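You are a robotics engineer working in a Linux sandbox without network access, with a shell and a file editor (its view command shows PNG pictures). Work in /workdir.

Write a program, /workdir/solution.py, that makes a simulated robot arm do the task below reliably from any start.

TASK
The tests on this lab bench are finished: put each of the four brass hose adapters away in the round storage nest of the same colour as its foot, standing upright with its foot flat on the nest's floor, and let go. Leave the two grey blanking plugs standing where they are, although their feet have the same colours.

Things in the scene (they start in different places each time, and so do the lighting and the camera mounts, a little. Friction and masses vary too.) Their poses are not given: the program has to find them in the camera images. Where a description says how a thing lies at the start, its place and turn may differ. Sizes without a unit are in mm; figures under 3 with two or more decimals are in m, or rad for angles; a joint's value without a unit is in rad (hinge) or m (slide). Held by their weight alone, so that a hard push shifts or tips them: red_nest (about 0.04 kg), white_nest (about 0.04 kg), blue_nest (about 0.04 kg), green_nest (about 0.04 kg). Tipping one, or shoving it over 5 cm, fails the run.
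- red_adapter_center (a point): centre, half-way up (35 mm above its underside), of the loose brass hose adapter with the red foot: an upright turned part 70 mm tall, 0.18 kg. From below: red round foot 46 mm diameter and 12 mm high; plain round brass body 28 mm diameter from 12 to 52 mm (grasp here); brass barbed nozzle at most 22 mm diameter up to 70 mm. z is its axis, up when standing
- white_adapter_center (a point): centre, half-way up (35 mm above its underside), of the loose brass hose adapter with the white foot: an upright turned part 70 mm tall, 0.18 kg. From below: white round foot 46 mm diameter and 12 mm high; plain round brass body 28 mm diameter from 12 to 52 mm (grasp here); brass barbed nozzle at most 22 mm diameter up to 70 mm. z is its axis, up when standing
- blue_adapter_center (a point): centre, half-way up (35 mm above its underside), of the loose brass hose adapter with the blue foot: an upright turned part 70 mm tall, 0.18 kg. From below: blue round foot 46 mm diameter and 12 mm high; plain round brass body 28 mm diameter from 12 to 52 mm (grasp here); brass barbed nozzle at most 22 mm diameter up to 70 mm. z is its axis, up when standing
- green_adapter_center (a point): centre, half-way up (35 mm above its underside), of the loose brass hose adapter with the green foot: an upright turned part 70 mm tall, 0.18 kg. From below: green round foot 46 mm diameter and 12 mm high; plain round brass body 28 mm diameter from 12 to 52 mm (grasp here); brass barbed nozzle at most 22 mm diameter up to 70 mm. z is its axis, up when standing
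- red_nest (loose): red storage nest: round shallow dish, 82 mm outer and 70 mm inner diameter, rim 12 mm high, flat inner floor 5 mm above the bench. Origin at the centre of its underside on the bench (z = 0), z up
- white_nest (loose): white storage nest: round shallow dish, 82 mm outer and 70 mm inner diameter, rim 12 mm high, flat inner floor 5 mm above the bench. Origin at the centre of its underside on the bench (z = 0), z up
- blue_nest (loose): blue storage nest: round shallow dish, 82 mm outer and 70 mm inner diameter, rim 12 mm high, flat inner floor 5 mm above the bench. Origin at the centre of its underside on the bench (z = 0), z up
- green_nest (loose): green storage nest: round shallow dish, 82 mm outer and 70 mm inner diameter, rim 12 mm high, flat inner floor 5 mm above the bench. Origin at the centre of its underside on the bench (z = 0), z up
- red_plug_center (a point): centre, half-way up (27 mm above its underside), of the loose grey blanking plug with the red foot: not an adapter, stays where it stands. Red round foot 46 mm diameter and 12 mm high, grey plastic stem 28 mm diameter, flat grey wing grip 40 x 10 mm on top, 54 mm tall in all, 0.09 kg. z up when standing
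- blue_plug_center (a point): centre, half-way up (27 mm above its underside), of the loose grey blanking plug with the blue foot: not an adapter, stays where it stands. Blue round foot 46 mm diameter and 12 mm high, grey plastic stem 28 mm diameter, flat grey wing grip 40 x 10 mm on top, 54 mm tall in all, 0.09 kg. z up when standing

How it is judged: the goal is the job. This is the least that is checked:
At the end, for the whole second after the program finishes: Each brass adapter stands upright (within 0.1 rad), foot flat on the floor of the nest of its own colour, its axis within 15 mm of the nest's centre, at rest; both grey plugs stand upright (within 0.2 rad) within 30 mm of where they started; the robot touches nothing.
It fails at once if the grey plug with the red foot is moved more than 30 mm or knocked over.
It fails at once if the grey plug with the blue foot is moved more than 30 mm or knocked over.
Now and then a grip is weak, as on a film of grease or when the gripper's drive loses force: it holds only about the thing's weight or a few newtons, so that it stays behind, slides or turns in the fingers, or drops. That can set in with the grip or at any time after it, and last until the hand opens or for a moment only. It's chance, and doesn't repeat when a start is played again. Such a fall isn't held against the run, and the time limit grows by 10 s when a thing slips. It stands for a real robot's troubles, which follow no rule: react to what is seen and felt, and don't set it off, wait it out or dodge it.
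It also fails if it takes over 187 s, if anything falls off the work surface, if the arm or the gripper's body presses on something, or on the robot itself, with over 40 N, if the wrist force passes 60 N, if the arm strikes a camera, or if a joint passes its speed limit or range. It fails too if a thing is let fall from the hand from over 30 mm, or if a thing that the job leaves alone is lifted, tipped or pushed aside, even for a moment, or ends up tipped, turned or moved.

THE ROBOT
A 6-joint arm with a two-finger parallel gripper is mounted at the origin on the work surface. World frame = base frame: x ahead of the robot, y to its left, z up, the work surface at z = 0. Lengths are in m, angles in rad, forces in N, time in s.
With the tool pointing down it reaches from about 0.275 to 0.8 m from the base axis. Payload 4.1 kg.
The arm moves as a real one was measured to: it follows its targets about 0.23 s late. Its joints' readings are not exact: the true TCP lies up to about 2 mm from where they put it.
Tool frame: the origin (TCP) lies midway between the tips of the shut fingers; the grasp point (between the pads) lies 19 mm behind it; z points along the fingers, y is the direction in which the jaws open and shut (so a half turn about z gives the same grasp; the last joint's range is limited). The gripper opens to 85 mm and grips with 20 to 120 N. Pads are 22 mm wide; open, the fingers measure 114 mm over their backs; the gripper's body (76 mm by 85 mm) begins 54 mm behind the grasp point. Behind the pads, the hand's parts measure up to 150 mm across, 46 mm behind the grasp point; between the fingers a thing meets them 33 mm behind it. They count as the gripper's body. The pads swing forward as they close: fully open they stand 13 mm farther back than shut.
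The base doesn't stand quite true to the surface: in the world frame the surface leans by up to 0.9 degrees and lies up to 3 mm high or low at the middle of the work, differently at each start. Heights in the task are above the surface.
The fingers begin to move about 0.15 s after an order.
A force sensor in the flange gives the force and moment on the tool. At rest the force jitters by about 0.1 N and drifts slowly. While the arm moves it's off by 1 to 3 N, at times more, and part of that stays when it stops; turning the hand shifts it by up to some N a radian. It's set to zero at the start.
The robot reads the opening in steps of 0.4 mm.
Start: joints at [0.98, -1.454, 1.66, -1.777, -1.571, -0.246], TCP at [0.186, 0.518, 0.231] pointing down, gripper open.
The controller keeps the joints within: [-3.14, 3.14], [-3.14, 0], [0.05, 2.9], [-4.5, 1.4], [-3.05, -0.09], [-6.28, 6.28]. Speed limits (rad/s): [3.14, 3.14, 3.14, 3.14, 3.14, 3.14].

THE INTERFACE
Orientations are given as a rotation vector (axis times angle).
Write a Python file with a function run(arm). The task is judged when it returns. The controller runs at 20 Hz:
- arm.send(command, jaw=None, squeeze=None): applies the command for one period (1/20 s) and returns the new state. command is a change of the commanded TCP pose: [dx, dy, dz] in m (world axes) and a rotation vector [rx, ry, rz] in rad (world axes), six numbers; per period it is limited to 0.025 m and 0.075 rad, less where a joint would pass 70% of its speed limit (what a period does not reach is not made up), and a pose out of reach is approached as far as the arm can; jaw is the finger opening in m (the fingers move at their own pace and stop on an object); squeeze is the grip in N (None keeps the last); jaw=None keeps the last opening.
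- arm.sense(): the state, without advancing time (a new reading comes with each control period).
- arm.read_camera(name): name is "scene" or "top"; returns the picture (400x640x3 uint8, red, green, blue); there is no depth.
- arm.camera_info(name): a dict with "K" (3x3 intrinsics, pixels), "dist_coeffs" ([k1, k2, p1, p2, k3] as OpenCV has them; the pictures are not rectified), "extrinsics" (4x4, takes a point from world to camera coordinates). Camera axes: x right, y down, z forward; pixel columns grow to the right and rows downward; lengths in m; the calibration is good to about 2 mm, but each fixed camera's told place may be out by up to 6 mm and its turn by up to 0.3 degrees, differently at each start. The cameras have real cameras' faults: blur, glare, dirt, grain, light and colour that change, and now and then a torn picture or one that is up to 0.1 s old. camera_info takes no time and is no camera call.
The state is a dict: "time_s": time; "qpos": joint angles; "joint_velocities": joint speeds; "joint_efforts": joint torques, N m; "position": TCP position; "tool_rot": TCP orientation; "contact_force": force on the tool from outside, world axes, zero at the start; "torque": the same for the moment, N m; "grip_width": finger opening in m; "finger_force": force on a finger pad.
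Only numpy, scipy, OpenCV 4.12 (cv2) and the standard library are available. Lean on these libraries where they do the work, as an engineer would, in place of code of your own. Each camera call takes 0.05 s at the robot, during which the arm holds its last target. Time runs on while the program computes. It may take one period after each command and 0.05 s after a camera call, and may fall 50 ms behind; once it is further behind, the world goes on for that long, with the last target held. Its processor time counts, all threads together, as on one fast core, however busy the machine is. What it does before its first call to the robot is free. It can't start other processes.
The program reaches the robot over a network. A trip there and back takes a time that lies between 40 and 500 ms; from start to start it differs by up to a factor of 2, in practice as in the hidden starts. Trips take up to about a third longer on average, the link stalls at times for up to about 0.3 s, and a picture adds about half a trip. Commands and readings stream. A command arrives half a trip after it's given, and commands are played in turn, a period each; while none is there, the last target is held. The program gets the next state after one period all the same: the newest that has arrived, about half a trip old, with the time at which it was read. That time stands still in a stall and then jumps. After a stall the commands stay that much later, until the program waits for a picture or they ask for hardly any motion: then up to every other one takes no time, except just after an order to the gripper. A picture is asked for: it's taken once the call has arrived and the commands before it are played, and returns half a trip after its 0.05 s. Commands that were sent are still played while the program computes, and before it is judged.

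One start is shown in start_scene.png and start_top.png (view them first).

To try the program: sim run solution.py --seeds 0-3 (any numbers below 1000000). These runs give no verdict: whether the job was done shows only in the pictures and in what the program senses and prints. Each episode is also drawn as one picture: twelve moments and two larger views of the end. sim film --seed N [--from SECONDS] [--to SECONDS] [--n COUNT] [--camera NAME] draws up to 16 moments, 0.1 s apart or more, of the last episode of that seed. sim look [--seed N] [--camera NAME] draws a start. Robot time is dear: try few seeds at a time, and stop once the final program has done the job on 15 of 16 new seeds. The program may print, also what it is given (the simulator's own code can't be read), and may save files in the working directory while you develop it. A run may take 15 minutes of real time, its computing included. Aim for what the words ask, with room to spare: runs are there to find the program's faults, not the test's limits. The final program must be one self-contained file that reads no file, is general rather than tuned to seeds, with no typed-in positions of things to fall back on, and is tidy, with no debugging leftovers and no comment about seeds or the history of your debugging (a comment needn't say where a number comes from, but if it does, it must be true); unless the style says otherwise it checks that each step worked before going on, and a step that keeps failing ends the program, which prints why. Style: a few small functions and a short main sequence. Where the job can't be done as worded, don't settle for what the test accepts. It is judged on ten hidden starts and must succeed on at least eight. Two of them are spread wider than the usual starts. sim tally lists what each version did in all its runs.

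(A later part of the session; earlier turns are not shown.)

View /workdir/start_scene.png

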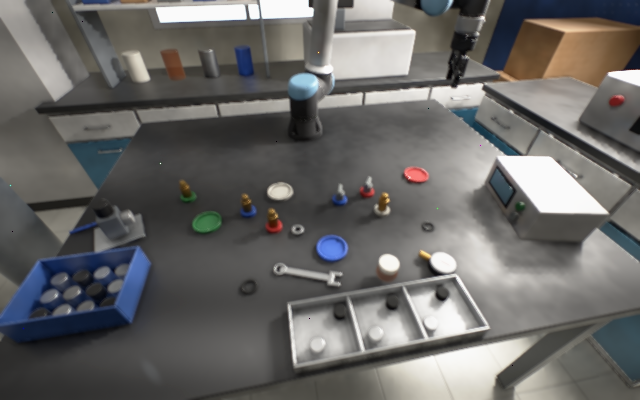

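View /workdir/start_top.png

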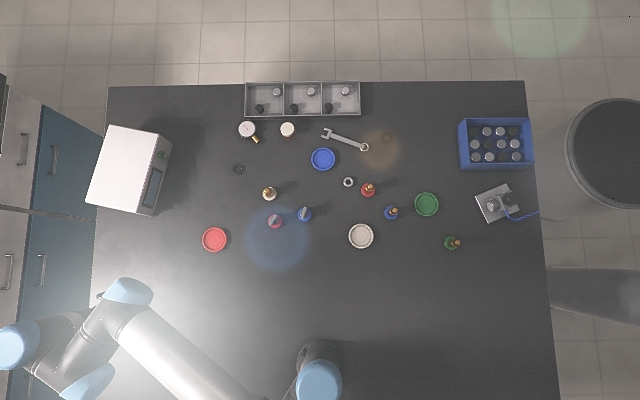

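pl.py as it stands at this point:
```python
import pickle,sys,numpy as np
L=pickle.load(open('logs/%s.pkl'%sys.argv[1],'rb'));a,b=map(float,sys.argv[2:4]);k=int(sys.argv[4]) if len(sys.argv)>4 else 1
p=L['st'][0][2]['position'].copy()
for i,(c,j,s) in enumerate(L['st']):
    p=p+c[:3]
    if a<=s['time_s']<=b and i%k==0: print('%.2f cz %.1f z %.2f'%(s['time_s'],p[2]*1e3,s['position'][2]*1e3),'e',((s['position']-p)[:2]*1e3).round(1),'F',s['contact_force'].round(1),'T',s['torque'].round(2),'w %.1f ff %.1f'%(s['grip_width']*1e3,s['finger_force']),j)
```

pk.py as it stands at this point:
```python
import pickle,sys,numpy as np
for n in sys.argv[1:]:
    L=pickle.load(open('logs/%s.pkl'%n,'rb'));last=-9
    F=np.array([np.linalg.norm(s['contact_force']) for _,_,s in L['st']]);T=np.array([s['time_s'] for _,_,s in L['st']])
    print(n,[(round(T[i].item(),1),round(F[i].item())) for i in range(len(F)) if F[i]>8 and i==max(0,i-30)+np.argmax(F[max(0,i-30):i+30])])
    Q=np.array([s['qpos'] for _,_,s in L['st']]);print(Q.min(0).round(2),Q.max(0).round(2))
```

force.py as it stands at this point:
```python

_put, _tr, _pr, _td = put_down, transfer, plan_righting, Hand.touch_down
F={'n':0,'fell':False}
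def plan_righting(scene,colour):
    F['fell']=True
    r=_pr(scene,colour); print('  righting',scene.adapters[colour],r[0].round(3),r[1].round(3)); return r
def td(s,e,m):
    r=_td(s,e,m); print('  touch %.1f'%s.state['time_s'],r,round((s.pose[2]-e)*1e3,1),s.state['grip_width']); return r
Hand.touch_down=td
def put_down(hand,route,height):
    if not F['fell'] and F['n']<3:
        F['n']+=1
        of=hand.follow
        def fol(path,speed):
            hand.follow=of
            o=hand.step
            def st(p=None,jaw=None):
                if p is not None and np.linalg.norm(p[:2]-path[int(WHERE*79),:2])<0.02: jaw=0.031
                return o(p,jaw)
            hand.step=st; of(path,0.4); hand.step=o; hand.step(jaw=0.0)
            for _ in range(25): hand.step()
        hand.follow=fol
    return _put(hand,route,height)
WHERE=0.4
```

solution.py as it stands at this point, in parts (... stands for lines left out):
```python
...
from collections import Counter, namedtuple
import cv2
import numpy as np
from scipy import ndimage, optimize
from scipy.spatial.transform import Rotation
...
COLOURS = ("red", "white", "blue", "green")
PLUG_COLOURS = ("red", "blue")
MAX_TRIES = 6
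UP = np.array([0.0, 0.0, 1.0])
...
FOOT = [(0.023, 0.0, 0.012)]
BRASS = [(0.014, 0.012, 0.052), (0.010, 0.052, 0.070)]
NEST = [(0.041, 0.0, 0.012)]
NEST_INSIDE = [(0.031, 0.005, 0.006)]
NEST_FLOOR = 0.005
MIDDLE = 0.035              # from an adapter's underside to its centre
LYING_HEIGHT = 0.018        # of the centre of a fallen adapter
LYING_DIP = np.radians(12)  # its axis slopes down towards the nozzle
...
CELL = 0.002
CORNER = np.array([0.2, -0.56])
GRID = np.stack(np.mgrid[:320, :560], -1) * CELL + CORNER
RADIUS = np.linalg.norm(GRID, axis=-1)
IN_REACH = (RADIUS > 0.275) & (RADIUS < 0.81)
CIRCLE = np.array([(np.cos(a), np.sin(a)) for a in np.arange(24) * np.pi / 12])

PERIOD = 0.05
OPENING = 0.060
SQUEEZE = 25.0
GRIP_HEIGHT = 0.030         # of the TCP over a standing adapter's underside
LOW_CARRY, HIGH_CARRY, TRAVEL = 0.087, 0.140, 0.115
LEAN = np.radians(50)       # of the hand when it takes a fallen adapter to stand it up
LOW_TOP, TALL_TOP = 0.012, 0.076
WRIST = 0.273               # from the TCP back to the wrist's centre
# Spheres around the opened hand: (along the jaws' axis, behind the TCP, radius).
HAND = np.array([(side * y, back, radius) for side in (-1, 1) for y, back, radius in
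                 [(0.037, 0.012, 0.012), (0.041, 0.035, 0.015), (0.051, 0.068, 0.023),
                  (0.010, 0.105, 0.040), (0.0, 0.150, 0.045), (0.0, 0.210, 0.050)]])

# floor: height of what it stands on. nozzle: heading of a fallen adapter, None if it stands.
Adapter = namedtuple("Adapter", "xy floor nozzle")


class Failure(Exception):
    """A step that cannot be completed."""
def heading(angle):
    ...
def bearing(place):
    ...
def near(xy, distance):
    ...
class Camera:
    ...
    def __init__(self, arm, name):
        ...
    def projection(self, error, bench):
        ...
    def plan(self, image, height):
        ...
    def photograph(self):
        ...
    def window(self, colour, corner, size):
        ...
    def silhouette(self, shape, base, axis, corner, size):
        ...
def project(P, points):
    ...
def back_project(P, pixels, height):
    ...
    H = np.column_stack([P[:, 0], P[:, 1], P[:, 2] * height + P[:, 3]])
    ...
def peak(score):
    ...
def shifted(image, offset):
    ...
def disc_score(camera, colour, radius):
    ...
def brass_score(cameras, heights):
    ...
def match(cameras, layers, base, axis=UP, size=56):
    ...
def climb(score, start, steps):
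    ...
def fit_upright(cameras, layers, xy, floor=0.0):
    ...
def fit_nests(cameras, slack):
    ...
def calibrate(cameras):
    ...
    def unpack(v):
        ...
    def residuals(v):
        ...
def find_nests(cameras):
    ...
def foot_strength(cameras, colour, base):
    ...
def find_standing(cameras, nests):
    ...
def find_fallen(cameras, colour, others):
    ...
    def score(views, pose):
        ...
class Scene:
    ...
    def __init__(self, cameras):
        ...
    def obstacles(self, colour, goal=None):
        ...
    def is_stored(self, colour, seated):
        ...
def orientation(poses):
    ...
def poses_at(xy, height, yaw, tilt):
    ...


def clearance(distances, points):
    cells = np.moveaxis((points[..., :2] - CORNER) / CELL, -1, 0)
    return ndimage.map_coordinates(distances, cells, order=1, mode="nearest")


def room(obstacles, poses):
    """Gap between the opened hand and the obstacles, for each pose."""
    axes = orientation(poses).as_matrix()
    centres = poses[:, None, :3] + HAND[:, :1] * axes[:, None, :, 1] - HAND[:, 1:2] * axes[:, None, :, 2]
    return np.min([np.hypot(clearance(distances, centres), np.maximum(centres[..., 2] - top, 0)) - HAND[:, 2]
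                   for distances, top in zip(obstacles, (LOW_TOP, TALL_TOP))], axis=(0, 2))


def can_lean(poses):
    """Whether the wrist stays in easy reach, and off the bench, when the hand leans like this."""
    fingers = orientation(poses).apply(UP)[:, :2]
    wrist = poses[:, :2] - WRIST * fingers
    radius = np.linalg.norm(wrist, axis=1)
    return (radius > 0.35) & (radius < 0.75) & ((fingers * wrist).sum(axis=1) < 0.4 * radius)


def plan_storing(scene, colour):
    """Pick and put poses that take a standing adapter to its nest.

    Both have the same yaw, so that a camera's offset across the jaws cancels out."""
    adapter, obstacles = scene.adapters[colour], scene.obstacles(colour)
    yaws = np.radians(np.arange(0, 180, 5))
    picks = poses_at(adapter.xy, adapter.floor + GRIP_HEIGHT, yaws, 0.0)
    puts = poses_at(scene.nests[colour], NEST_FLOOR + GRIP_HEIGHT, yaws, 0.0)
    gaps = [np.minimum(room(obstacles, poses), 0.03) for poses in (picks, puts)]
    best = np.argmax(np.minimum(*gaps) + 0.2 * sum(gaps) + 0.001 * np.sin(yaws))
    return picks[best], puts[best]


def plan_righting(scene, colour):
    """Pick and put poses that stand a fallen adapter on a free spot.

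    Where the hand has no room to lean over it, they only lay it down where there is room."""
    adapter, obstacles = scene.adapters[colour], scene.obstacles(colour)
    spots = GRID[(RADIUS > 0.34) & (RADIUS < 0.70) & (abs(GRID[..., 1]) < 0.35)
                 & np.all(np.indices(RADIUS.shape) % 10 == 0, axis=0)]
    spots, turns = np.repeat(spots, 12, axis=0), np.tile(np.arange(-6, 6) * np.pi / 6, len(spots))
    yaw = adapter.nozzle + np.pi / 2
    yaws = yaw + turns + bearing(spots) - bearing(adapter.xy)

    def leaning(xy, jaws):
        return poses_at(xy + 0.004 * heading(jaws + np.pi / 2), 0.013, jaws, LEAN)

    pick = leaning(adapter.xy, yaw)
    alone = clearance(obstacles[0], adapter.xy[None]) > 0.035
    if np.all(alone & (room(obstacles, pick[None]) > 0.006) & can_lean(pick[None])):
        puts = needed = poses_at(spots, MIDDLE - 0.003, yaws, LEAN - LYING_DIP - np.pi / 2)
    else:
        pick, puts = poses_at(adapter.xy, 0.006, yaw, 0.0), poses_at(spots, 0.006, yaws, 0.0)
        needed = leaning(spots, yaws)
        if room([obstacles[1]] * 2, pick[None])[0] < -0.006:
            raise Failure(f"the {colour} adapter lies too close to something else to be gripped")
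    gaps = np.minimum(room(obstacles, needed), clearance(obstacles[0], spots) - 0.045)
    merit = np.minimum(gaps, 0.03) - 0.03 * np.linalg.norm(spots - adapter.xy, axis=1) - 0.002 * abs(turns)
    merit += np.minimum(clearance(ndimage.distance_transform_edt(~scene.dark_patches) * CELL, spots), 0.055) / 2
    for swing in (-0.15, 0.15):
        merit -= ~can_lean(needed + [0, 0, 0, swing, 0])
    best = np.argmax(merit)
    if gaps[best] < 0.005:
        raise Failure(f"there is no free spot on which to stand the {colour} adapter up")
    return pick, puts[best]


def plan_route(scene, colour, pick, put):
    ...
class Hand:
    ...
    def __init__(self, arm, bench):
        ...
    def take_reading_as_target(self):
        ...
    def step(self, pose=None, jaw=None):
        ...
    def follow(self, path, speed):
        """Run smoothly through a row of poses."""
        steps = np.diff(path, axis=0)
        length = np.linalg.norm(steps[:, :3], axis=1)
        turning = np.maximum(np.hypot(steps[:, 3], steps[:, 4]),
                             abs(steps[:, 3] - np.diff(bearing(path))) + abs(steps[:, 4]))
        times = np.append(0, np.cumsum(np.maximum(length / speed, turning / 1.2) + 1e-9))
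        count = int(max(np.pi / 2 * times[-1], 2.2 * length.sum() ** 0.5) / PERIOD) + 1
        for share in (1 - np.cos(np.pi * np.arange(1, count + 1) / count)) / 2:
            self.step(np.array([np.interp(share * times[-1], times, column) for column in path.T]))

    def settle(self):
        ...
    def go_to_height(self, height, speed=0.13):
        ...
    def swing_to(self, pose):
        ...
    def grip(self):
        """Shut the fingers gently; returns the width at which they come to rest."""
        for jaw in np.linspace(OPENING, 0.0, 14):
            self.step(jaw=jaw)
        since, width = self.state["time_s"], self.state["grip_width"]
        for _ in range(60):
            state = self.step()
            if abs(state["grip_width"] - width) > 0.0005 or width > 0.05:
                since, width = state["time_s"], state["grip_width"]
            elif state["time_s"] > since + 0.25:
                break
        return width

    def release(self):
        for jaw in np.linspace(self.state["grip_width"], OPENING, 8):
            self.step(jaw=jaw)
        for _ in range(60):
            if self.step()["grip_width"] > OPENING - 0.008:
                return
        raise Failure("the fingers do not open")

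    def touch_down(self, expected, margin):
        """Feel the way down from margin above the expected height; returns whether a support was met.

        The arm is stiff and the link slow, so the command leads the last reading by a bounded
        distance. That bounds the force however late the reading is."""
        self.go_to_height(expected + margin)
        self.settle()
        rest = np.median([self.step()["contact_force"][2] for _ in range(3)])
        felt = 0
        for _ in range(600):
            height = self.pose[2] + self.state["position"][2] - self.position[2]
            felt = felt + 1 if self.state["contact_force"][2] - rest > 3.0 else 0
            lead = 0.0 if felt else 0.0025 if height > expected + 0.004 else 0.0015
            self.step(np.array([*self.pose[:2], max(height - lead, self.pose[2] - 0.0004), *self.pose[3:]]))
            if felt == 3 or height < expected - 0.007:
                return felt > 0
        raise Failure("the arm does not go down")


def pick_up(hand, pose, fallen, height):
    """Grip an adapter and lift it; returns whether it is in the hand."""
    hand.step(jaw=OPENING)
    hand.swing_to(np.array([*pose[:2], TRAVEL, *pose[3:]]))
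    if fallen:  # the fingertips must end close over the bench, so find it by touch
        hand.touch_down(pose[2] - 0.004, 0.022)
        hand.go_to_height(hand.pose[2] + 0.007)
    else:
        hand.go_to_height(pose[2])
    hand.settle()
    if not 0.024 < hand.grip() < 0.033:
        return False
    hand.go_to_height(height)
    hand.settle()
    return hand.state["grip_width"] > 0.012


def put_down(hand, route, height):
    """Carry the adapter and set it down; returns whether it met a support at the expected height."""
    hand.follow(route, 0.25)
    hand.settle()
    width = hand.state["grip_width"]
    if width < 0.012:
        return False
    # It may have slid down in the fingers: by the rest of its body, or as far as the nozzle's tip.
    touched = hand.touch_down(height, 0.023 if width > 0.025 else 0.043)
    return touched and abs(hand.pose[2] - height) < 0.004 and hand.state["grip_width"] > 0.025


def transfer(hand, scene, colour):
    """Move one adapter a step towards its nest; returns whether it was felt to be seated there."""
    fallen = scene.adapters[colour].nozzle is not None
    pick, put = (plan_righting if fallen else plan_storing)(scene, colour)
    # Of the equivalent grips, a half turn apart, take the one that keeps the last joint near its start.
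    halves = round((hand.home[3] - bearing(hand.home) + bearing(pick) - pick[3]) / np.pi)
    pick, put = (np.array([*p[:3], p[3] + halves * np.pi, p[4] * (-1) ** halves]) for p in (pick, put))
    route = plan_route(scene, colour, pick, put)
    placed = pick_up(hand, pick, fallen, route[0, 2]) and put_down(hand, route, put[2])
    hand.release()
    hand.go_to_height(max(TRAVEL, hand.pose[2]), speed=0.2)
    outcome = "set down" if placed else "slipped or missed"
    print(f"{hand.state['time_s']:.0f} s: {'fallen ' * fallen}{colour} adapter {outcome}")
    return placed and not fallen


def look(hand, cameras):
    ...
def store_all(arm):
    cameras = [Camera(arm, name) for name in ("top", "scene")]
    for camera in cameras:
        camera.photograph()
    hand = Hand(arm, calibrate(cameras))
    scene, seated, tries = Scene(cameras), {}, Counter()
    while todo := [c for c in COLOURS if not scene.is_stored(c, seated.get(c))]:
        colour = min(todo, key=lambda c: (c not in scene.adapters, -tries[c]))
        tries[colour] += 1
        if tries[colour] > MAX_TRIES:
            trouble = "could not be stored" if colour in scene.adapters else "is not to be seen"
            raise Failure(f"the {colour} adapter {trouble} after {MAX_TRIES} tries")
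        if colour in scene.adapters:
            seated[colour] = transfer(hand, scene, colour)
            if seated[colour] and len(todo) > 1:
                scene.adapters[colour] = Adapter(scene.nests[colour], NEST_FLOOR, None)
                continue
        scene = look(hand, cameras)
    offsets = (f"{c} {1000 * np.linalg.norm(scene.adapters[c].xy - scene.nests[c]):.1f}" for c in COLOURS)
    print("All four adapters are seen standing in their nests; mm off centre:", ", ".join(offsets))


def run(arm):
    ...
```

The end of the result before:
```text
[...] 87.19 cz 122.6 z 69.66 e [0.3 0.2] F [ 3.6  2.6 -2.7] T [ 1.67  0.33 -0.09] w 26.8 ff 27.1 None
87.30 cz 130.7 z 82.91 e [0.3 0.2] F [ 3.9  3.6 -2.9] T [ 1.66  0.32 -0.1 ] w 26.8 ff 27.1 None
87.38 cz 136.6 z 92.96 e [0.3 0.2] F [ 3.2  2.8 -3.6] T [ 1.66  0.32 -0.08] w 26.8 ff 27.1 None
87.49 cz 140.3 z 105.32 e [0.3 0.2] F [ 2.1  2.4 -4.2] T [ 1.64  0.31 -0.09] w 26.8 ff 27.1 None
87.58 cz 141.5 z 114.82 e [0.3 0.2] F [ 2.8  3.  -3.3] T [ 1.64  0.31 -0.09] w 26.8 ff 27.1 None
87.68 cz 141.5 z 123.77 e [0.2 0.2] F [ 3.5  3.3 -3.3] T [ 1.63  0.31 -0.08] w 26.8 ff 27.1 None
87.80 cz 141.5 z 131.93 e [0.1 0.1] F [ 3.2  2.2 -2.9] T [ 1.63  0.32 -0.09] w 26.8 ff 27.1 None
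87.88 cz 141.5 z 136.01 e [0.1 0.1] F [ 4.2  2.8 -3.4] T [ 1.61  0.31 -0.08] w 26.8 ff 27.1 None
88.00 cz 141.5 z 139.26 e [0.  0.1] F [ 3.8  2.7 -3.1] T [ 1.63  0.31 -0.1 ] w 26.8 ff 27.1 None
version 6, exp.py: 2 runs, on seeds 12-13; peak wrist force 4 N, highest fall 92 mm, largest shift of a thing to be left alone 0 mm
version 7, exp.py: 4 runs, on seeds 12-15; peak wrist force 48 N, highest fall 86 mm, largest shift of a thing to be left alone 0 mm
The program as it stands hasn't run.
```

```bash
cd /workdir; python3 - <<'E'
s=open('solution.py').read()
def R(a,b):
    global s
    assert s.count(a)==1,(s.count(a),a); s=s.replace(a,b)
R("OPENING = 0.060\n","OPENING, NARROW = 0.060, 0.046  # of the jaws, for a standing and for a fallen adapter\n")
R('''# Spheres around the opened hand: (along the jaws' axis, behind the TCP, radius).
HAND = np.array([(side * y, back, radius) for side in (-1, 1) for y, back, radius in
                 [(0.037, 0.012, 0.012), (0.041, 0.035, 0.015), (0.051, 0.068, 0.023),
                  (0.010, 0.105, 0.040), (0.0, 0.150, 0.045), (0.0, 0.210, 0.050)]])
''','''# Spheres around each half of the hand: (outward of the pad's face, behind the TCP, radius).
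HAND = np.array([(0.007, 0.012, 0.012), (0.011, 0.035, 0.015), (0.021, 0.068, 0.023),
                 (-0.018, 0.105, 0.040), (-0.026, 0.150, 0.045), (-0.026, 0.210, 0.050)])
''')
R('''def room(obstacles, poses):''','''def room(obstacles, poses, opening):''')
R('''    centres = poses[:, None, :3] + HAND[:, :1] * axes[:, None, :, 1] - HAND[:, 1:2] * axes[:, None, :, 2]
    return np.min([np.hypot(clearance(distances, centres), np.maximum(centres[..., 2] - top, 0)) - HAND[:, 2]
                   for distances, top in zip(obstacles, (LOW_TOP, TALL_TOP))], axis=(0, 2))
''','''    middles = poses[:, None, :3] - HAND[:, 1:2] * axes[:, None, :, 2]
    outward = (HAND[:, :1] + opening / 2) * axes[:, None, :, 1]
    return np.min([np.hypot(clearance(distances, centres), np.maximum(centres[..., 2] - top, 0)) - HAND[:, 2]
                   for distances, top in zip(obstacles, (LOW_TOP, TALL_TOP))
                   for centres in (middles - outward, middles + outward)], axis=(0, 2))
''')
R("room(obstacles, poses), 0.03)","room(obstacles, poses, OPENING), 0.03)")
R("room(obstacles, pick[None]) > 0.006","room(obstacles, pick[None], NARROW) > 0.006")
R("room(obstacles, needed),","room(obstacles, needed, NARROW),")
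R('''        if room([obstacles[1]] * 2, pick[None])[0] < -0.006:
            raise Failure(f"the {colour} adapter lies too close to something else to be gripped")
''','')
R("poses_at(adapter.xy, 0.006, yaw, 0.0), poses_at(spots, 0.006, yaws, 0.0)","poses_at(adapter.xy, 0.004, yaw, 0.0), poses_at(spots, 0.004, yaws, 0.0)")
R("(RADIUS > 0.34)","(RADIUS > 0.38)")
R('''def plan_storing(''','''def hindrance(scene, colour):
    """Why an adapter cannot be moved now, or None."""
    adapter = scene.adapters.get(colour)
    if adapter is None:
        return "is not to be seen"
    if adapter.nozzle is None:
        taken = any(np.linalg.norm(a.xy - scene.nests[colour]) < 0.055 for c, a in scene.adapters.items() if c != colour)
        return "has another adapter in its nest" if taken else None
    tall = scene.obstacles(colour)[1]
    gap = room([tall, tall], poses_at(adapter.xy[None], 0.004, adapter.nozzle + np.pi / 2, 0.0), NARROW)[0]
    return "lies too close to something else to be gripped" if gap < -0.008 else None


def plan_storing(''')
R('''        turning = np.maximum(np.hypot(steps[:, 3], steps[:, 4]),
                             abs(steps[:, 3] - np.diff(bearing(path))) + abs(steps[:, 4]))
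        times = np.append(0, np.cumsum(np.maximum(length / speed, turning / 1.2) + 1e-9))
''','''        turn = np.hypot(steps[:, 3], steps[:, 4])
        wrist_turn = abs(steps[:, 3] - np.diff(bearing(path))) + abs(steps[:, 4])
        times = np.append(0, np.cumsum(np.maximum.reduce([length / speed, turn / 1.3, wrist_turn / 1.6]) + 1e-9))
''')
R('''np.linspace(OPENING, 0.0, 14)''','''np.linspace(self.state["grip_width"], 0.0, 14)''')
R("or width > 0.05:","or width > 0.04:")
R('''    def release(self):
        for jaw in np.linspace(self.state["grip_width"], OPENING, 8):''','''    def release(self, opening):
        for jaw in np.linspace(self.state["grip_width"], opening, 8):''')
R("> OPENING - 0.008:","> opening - 0.006:")
R('''        distance. That bounds the force however late the reading is."""''','''        distance. That bounds the force however late the reading is. Near its base the arm is stiffest."""
        give = np.clip((np.hypot(*self.pose[:2]) / 0.5) ** 2, 0.4, 1.25)''')
R("lead = 0.0 if felt else 0.0025 if height > expected + 0.004 else 0.0015","lead = 0.0 if felt else give * (0.0025 if height > expected + 0.003 else 0.0015)")
R('''    hand.step(jaw=OPENING)
''','')
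R("hand.touch_down(pose[2] - 0.004, 0.022)","hand.touch_down(pose[2] - 0.007, 0.016)")
a=s.index("def put_down(");b=s.index("def transfer(")
s=s[:a]+'''def put_down(hand, route, fallen, height):
    """Carry the adapter and set it down; returns whether it met a support at the expected height."""
    hand.follow(route, 0.2)
    hand.settle()
    if hand.state["grip_width"] < 0.012:
        return False
    # An adapter held upright can slide down in the fingers as far as its nozzle's tip.
    touched = hand.touch_down(height, 0.025 if fallen else 0.043)
    return touched and abs(hand.pose[2] - height) < 0.004 and hand.state["grip_width"] > 0.025


'''+s[b:]
R('''    placed = pick_up(hand, pick, fallen, route[0, 2]) and put_down(hand, route, put[2])
    hand.release()
''','''    opening = NARROW if fallen else OPENING
    hand.step(jaw=opening)
    held = pick_up(hand, pick, fallen, route[0, 2])
    placed = held and put_down(hand, route, fallen, put[2])
    outcome = ("set down" if placed else "not lifted" if not held else
               "dropped" if hand.state["grip_width"] < 0.012 else "set down, but not firmly at the expected height")
    hand.release(opening)
''')
R('''    outcome = "set down" if placed else "slipped or missed"
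''','')
a=s.index("        colour = min(todo");b=s.index("            seated[colour] = transfer")
s=s[:a]+'''        hindrances = {c: hindrance(scene, c) for c in todo}
        colour = min(todo, key=lambda c: (hindrances[c] is not None, -tries[c]))
        tries[colour] += 1
        if tries[colour] > MAX_TRIES:
            raise Failure(f"after {MAX_TRIES} tries the {colour} adapter {hindrances[colour] or 'is not in its nest'}")
        if hindrances[colour] is None:
'''+s[b:]
open('solution.py','w').write(s)
f=open('force.py').read()
f=f.replace("hand,route,height","hand,route,fallen,height").replace("of(path,0.4)","of(path,0.3)").replace("WHERE=0.4","WHERE=0.55")
open('force.py','w').write(f)
E
cat solution.py force.py wrap.py | sed "s/'r%06d'/'z%06d'/" > exp.py; python3 - <<'E'
import sys;sys.path.insert(0,'/workdir')
from solution import *
import pickle
class A:
    def __init__(s,L): s.L=L;s.i=0
    def camera_info(s,n): return s.L['info'][n]
    def read_camera(s,n): s.i+=1; return s.L['pics'][s.i-1][2]
L=pickle.load(open('/workdir/logs/y011058.pkl','rb'));a=A(L)
cams=[Camera(a,n) for n in('top','scene')]
while a.i+6<=len(L['pics']):
    for c in cams:c.photograph()
    if a.i==6: calibrate(cams)
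sc=Scene(cams);print(sc.adapters,sc.plugs,[hindrance(sc,c) for c in COLOURS],plan_righting(sc,'red'))
ad=sc.adapters['red'];t=sc.obstacles('red')[1];print(room([t,t], poses_at(ad.xy[None], 0.004, ad.nozzle + np.pi / 2, 0.0), NARROW))
E
```

```text
{'white': Adapter(xy=array([0.60801602, 0.22618887]), floor=np.float64(0.0), nozzle=None), 'blue': Adapter(xy=array([ 0.40360995, -0.34758811]), floor=np.float64(0.0), nozzle=None), 'green': Adapter(xy=array([0.5396495 , 0.05428591]), floor=np.float64(0.0), nozzle=None), 'red': Adapter(xy=array([0.49028619, 0.10448422]), floor=0.0, nozzle=np.float64(0.7848139906501282))} [array([0.472, 0.166]), array([ 0.446, -0.152])] ['lies too close to something else to be gripped', None, None, None] (array([0.49028619, 0.10448422, 0.004     , 2.35561032, 0.        ]), array([0.36     , 0.14     , 0.004    , 3.5637315, 0.       ]))
[-0.01448175]
```

```bash
cd /workdir; sim run exp.py --seeds 19-21; sim tally | tail -2
```

```text
seed 19: ran (122.15 s, 8.8 s of it while the program computed)
  peaks (forces smoothed over 0.04 s; joint_speed as a share of its limit): {'wrist_N': 32.79, 'joint_speed': 0.28}
  printed:
    LOG z028622
    16 s: red adapter dropped
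    31 s: red adapter not lifted
    48 s: red adapter not lifted
    64 s: red adapter not lifted
    80 s: red adapter not lifted
      righting Adapter(xy=array([ 0.54115604, -0.22352141]), floor=0.0, nozzle=np.float64(0.3190554751804098)) [ 0.541 -0.224  0.004  1.89   0.   ] [ 0.48  -0.34   0.004  2.189  0.   ]
      touch 97.6 True 0.4 0.046172
      touch 110.6 True -0.2 0.02716
    112 s: fallen red adapter set down
    Stopped: after 6 tries the red adapter is not in its nest.
seed 20: ran (150.52 s, 6.58 s of it while the program computed)
  peaks (forces smoothed over 0.04 s; joint_speed as a share of its limit): {'wrist_N': 21.52, 'joint_speed': 0.36}
  printed:
    LOG z039322
    16 s: red adapter dropped
      righting Adapter(xy=array([ 0.60688734, -0.23702668]), floor=0.0, nozzle=np.float64(-1.604728596677116)) [ 0.607 -0.233  0.013 -0.034  0.873] [ 0.56  -0.2    0.032 -0.005 -0.908]
      touch 32.5 True 2.5 0.046172
      touch 44.6 True 7.3 0.026772
    46 s: fallen red adapter set down, but not firmly at the expected height
      touch 71.5 True 0.2 0.02716
    73 s: red adapter set down
      touch 90.8 True -0.3 0.02716
    92 s: white adapter set down
      touch 110.4 True 7.0 0.026772
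    112 s: blue adapter set down, but not firmly at the expected height
      touch 141.2 True -0.3 0.02716
    143 s: green adapter set down
    All four adapters are seen standing in their nests; mm off centre: red 4.2, white 2.1, blue 3.6, green 4.2
seed 21: stopped at 187.01 s: out of time (187.01 s, 6.77 s of it while the program computed)
  peaks (forces smoothed over 0.04 s; joint_speed as a share of its limit): {'wrist_N': 24.73, 'joint_speed': 0.48}
  printed:
    LOG z022928
    15 s: red adapter dropped
    34 s: red adapter dropped
    53 s: red adapter dropped
      righting Adapter(xy=array([ 0.61126929, -0.45259438]), floor=0.0, nozzle=np.float64(-1.093654230668292)) [ 0.611 -0.453  0.004  0.477  0.   ] [ 0.46  -0.32   0.004 -0.017  0.   ]
      touch 69.1 True 4.8 0.046172
      touch 81.6 True 4.8 0.02716
    83 s: fallen red adapter set down, but not firmly at the expected height
      righting Adapter(xy=array([ 0.45887402, -0.32109255]), floor=0.0, nozzle=np.float64(-1.5768262349570146)) [ 0.459 -0.317  0.013 -0.006  0.873] [ 0.46  -0.32   0.032 -0.003 -0.908]
      touch 98.8 True 3.9 0.046172
      touch 110.5 True 3.3 0.026772
    112 s: fallen red adapter set down
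      touch 137.3 True -1.4 0.02716
    139 s: red adapter set down
      touch 154.4 True 1.1 0.02716
    156 s: white adapter set down
      touch 175.1 True -2.3 0.02716
    176 s: blue adapter set down
seed 19 drawn, picture: /workdir/pics/film_52_19.png
seed 20 drawn, picture: /workdir/pics/film_52_20.png
seed 21 drawn, picture: /workdir/pics/film_52_21.png
3 run
version 8, exp.py: 3 runs, on seeds 19-21; peak wrist force 33 N, highest fall 41 mm, largest shift of a thing to be left alone 0 mm
The program as it stands hasn't run.
```

```bash
cd /workdir; cat > t7.py <<'E'
from solution import *
import pickle,sys
class A:
    def __init__(s,L): s.L=L;s.i=0
    def camera_info(s,n): return s.L['info'][n]
    def read_camera(s,n): s.i+=1; return s.L['pics'][s.i-1][2]
L=pickle.load(open('logs/z028622.pkl','rb'));a=A(L)
cams=[Camera(a,n) for n in('top','scene')];r=[]
while a.i+6<=len(L['pics']):
    for c in cams:c.photograph()
    if a.i==6: calibrate(cams)
    sc=Scene(cams);print(sc.adapters['red'])
    r.append(np.vstack([cv2.getRectSubPix(cv2.undistort(L['pics'][a.i-k][2],c.K,c.dist),(80,80),tuple(project(c.P,np.array([.5,-.19,.02])))) for c,k in zip(cams,(4,1))]))
cv2.imwrite('pics/o.png',cv2.resize(np.hstack(r),None,fx=3.5,fy=3.5,interpolation=cv2.INTER_CUBIC)[...,::-1])
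E
python3 t7.py; python3 pl.py z028622 26.5 31 3;python3 pl.py z028622 44 48 3; python3 pk.py z028622 z039322 z022928
```

View /workdir/pics/o.png

```text
Adapter(xy=array([ 0.48944242, -0.19385114]), floor=np.float64(0.0), nozzle=None)
Adapter(xy=array([ 0.54188467, -0.16673301]), floor=np.float64(0.0), nozzle=None)
Adapter(xy=array([ 0.53763458, -0.18177079]), floor=np.float64(0.0), nozzle=None)
Adapter(xy=array([ 0.5338063 , -0.19594004]), floor=np.float64(0.0), nozzle=None)
Adapter(xy=array([ 0.53164807, -0.2110004 ]), floor=np.float64(0.0), nozzle=None)
Adapter(xy=array([ 0.54115604, -0.22352141]), floor=0.0, nozzle=np.float64(0.3190554751804098))
Adapter(xy=array([ 0.46418295, -0.34865983]), floor=np.float64(0.0), nozzle=None)
26.52 cz 115.3 z 115.69 e [0.9 3.2] F [ 0.5 -1.1  0.3] T [-0.04  0.01 -0.  ] w 60.1 ff 0.0 None
26.65 cz 115.3 z 115.39 e [0.3 1.1] F [ 0.6 -0.8 -0. ] T [-0.01  0.01 -0.  ] w 60.1 ff 0.0 None
26.83 cz 113.4 z 115.28 e [0.  0.2] F [ 0.6 -0.4 -0. ] T [-0.    0.01 -0.  ] w 60.1 ff 0.0 None
26.98 cz 103.9 z 115.28 e [-0.  0.] F [ 0.7 -0.7 -0.1] T [-0.    0.   -0.01] w 60.1 ff 0.0 None
27.12 cz 88.3 z 115.16 e [-0.  0.] F [ 0.8 -0.6 -0.3] T [-0.  0. -0.] w 60.1 ff 0.0 None
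27.27 cz 69.6 z 113.34 e [ 0.1 -0. ] F [ 0.6 -0.7  0.1] T [-0.   -0.01  0.  ] w 60.1 ff 0.0 None
27.43 cz 51.5 z 106.13 e [ 0.1 -0.1] F [ 0.7 -0.1 -0.1] T [ 0.  0. -0.] w 60.1 ff 0.0 None
27.57 cz 37.6 z 93.19 e [ 0.2 -0.1] F [ 1.  -0.7  0.1] T [ 0.  0. -0.] w 60.1 ff 0.0 None
27.73 cz 30.7 z 76.34 e [ 0.2 -0.1] F [ 0.8 -1.3  0.8] T [ 0.01 -0.01  0.  ] w 60.1 ff 0.0 None
27.88 cz 30.3 z 58.87 e [ 0.2 -0.1] F [ 0.1 -1.3  0. ] T [ 0.   -0.    0.01] w 60.1 ff 0.0 None
28.03 cz 30.3 z 43.49 e [ 0.1 -0.1] F [ 0.7 -1.3 -0.4] T [-0.   -0.    0.01] w 60.1 ff 0.0 None
28.18 cz 30.3 z 34.79 e [0. 0.] F [-0.1 -0.8 -0.6] T [0.01 0.   0.01] w 60.1 ff 0.0 None
28.33 cz 30.3 z 31.52 e [-0.  0.] F [ 0.2 -1.1 -0.4] T [0.   0.   0.01] w 60.1 ff 0.0 None
28.47 cz 30.3 z 30.64 e [-0.  0.] F [ 0.6 -1.   0.2] T [0.01 0.   0.01] w 60.1 ff 0.0 0.05551384615384615
28.61 cz 30.3 z 30.37 e [-0. -0.] F [ 0.7 -0.9 -0. ] T [0.   0.01 0.01] w 60.1 ff 0.0 0.041635384615384616
28.78 cz 30.3 z 30.27 e [-0. -0.] F [ 0.7 -1.3  0.2] T [ 0.   -0.    0.01] w 60.1 ff 0.0 0.027756923076923082
28.92 cz 30.3 z 30.25 e [-0.  0.] F [ 0.4 -1.1 -0.1] T [0.01 0.01 0.01] w 55.9 ff 0.0 0.013878461538461541
29.07 cz 30.3 z 30.25 e [-0.  0.] F [ 0.6 -1.1 -0.1] T [ 0.   -0.    0.01] w 41.1 ff 0.0 0.0
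29.23 cz 30.3 z 30.25 e [-0.  0.] F [ 0.  -1.9  0.3] T [-0.22  0.08  0.01] w 26.4 ff 0.4 None
29.38 cz 30.3 z 30.83 e [ 0.4 -0.4] F [ 0.3 -2.3  9.4] T [-0.32  0.05 -0.03] w 12.8 ff 11.2 None
29.53 cz 30.3 z 32.22 e [ 1.5 -0.9] F [ 2.1 -1.2 22.1] T [-0.09 -0.26  0.  ] w 0.4 ff 11.1 None
29.68 cz 30.3 z 32.23 e [ 1.5 -0.9] F [ 2.1 -1.3 21.7] T [-0.14 -0.32 -0.  ] w 0.0 ff 11.1 None
29.82 cz 30.3 z 32.24 e [ 1.5 -0.8] F [ 2.  -1.4 21.9] T [-0.13 -0.32  0.  ] w 0.0 ff 11.1 None
29.97 cz 30.3 z 32.24 e [ 1.5 -0.8] F [ 2.  -1.3 21.6] T [-0.13 -0.32  0.01] w 0.0 ff 11.1 0.017142857142857144
30.12 cz 30.3 z 32.23 e [ 1.4 -0.8] F [ 2.1 -1.4 21.9] T [-0.13 -0.32  0.  ] w 0.0 ff 11.1 0.04285714285714286
30.28 cz 30.3 z 32.24 e [ 1.4 -0.9] F [ 2.  -1.4 21.9] T [-0.13 -0.32  0.01] w 0.0 ff 11.1 None
30.42 cz 30.3 z 31.84 e [ 1.  -0.7] F [-1.7 -1.3 16.5] T [-0.26  0.6  -0.01] w 12.0 ff 8.2 None
30.56 cz 30.3 z 30.75 e [ 0.2 -0.2] F [ 0.3 -1.   0.7] T [-0.02  0.05 -0.  ] w 33.4 ff 0.4 None
30.72 cz 30.3 z 30.27 e [-0. -0.] F [ 0.5 -0.9 -0. ] T [ 0.   -0.    0.01] w 57.0 ff 0.0 None
30.88 cz 39.5 z 30.25 e [-0.  0.] F [ 0.5 -1.  -0.3] T [ 0.   -0.    0.01] w 60.1 ff 0.0 None
44.12 cz 30.2 z 44.74 e [ 0.1 -0.1] F [ 0.5 -0.6 -0.4] T [ 0. -0. -0.] w 60.1 ff 0.0 None
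44.28 cz 30.2 z 35.00 e [ 0. -0.] F [ 1.   0.4 -0.2] T [0.01 0.01 0.01] w 60.1 ff 0.0 None
44.42 cz 30.2 z 31.59 e [-0.  0.] F [ 0.5 -1.   0.2] T [0.   0.   0.01] w 60.1 ff 0.0 None
44.58 cz 30.2 z 30.54 e [-0.  0.] F [ 0.5 -0.6  0.1] T [0.01 0.   0.  ] w 60.1 ff 0.0 0.05551384615384615
44.73 cz 30.2 z 30.25 e [-0.  0.] F [ 0.6 -0.8  0.2] T [ 0.01  0.01 -0.  ] w 60.1 ff 0.0 0.041635384615384616
44.87 cz 30.2 z 30.20 e [ 0. -0.] F [ 0.5 -0.9  0.2] T [0. 0. 0.] w 60.1 ff 0.0 0.027756923076923082
45.02 cz 30.2 z 30.15 e [-0.  0.] F [ 0.4 -1.   0.2] T [-0.    0.01  0.  ] w 55.9 ff 0.0 0.013878461538461541
45.17 cz 30.2 z 30.17 e [-0.  0.] F [ 0.6 -0.9  0. ] T [0.   0.01 0.01] w 41.9 ff 0.0 0.0
45.33 cz 30.2 z 30.14 e [-0. -0.] F [ 0.7 -0.9  0.2] T [-0.03  0.01  0.01] w 27.5 ff 0.0 None
45.48 cz 30.2 z 30.71 e [ 0.4 -0.4] F [ 0.5 -3.3  8.3] T [-0.6   0.07  0.01] w 13.6 ff 4.4 None
45.63 cz 30.2 z 31.79 e [ 1.2 -0.8] F [ 2.4 -1.2 18.9] T [-0.08 -0.31 -0.  ] w 0.4 ff 9.7 None
45.77 cz 30.2 z 31.83 e [ 1.2 -0.8] F [ 2.3 -1.2 18.1] T [-0.1  -0.34 -0.  ] w 0.0 ff 9.3 None
45.92 cz 30.2 z 31.84 e [ 1.2 -0.7] F [ 2.3 -1.2 18.3] T [-0.09 -0.35  0.  ] w 0.0 ff 9.3 None
46.06 cz 30.2 z 31.81 e [ 1.2 -0.7] F [ 2.1 -1.2 18.2] T [-0.1  -0.34  0.  ] w 0.0 ff 9.3 0.017142857142857144
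46.23 cz 30.2 z 31.83 e [ 1.2 -0.7] F [ 2.1 -1.2 18.1] T [-0.1  -0.34  0.01] w 0.0 ff 9.3 0.04285714285714286
46.38 cz 30.2 z 31.84 e [ 1.2 -0.7] F [ 2.3 -1.3 18.1] T [-0.1  -0.34  0.  ] w 0.0 ff 9.3 None
46.53 cz 30.2 z 31.42 e [ 0.8 -0.6] F [-0.2 -1.5 11.1] T [-0.31  0.34 -0.  ] w 14.7 ff 5.5 None
46.67 cz 30.2 z 30.40 e [ 0.1 -0.1] F [ 0.7 -0.3  0. ] T [0.01 0.02 0.  ] w 36.1 ff 0.0 None
46.83 cz 30.2 z 30.17 e [-0. -0.] F [ 0.6 -0.3 -0. ] T [0.   0.   0.01] w 58.2 ff 0.0 None
46.98 cz 39.4 z 30.14 e [-0. -0.] F [ 0.8 -0.6 -0.2] T [ 0.   -0.   -0.01] w 60.1 ff 0.0 None
47.12 cz 63.2 z 30.12 e [-0.  0.] F [ 0.7 -0.8  0. ] T [-0.    0.01 -0.  ] w 60.1 ff 0.0 None
47.28 cz 91.1 z 30.67 e [-0.1  0.1] F [ 0.4 -0.8 -0.5] T [-0.    0.    0.01] w 60.1 ff 0.0 None
47.43 cz 110.9 z 37.83 e [-0.2  0.1] F [ 0.2 -0.5 -1.1] T [0. 0. 0.] w 60.1 ff 0.0 None
47.58 cz 115.2 z 56.10 e [-0.1 -0.6] F [-0.1 -1.1 -0.5] T [ 0.   -0.01  0.  ] w 60.1 ff 0.0 None
47.73 cz 116.4 z 79.03 e [-2.2 -8.7] F [-0.1 -0.2  0.7] T [ 0. -0.  0.] w 60.1 ff 0.0 None
47.88 cz 118.9 z 101.04 e [ -7.  -26.2] F [ 0.5 -0.5  1. ] T [-0.   -0.02  0.  ] w 60.1 ff 0.0 None
z028622 [(29.5, 23), (45.6, 20), (61.9, 20), (78.1, 23), (97.8, 34), (110.8, 14)]
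[-0.85 -1.58  1.66 -2.34 -1.57 -1.46] [ 0.98 -1.11  2.15 -1.78 -1.57 -0.19]
z039322 [(27.3, 11), (32.7, 20), (35.3, 10), (37.6, 11), (44.8, 16), (71.7, 14), (90.9, 13), (110.6, 19), (141.3, 16)]
[-0.85 -1.61  1.12 -2.84 -2.45 -1.4 ] [ 0.98 -0.73  2.27 -1.14 -1.    1.24]
z022928 [(69.2, 26), (81.7, 20), (99.0, 23), (110.7, 18), (137.4, 12), (154.6, 9)]
[-1.05 -1.62  1.11 -3.35 -2.33 -1.54] [ 0.98 -0.78  2.27 -1.09 -1.17  1.54]
```

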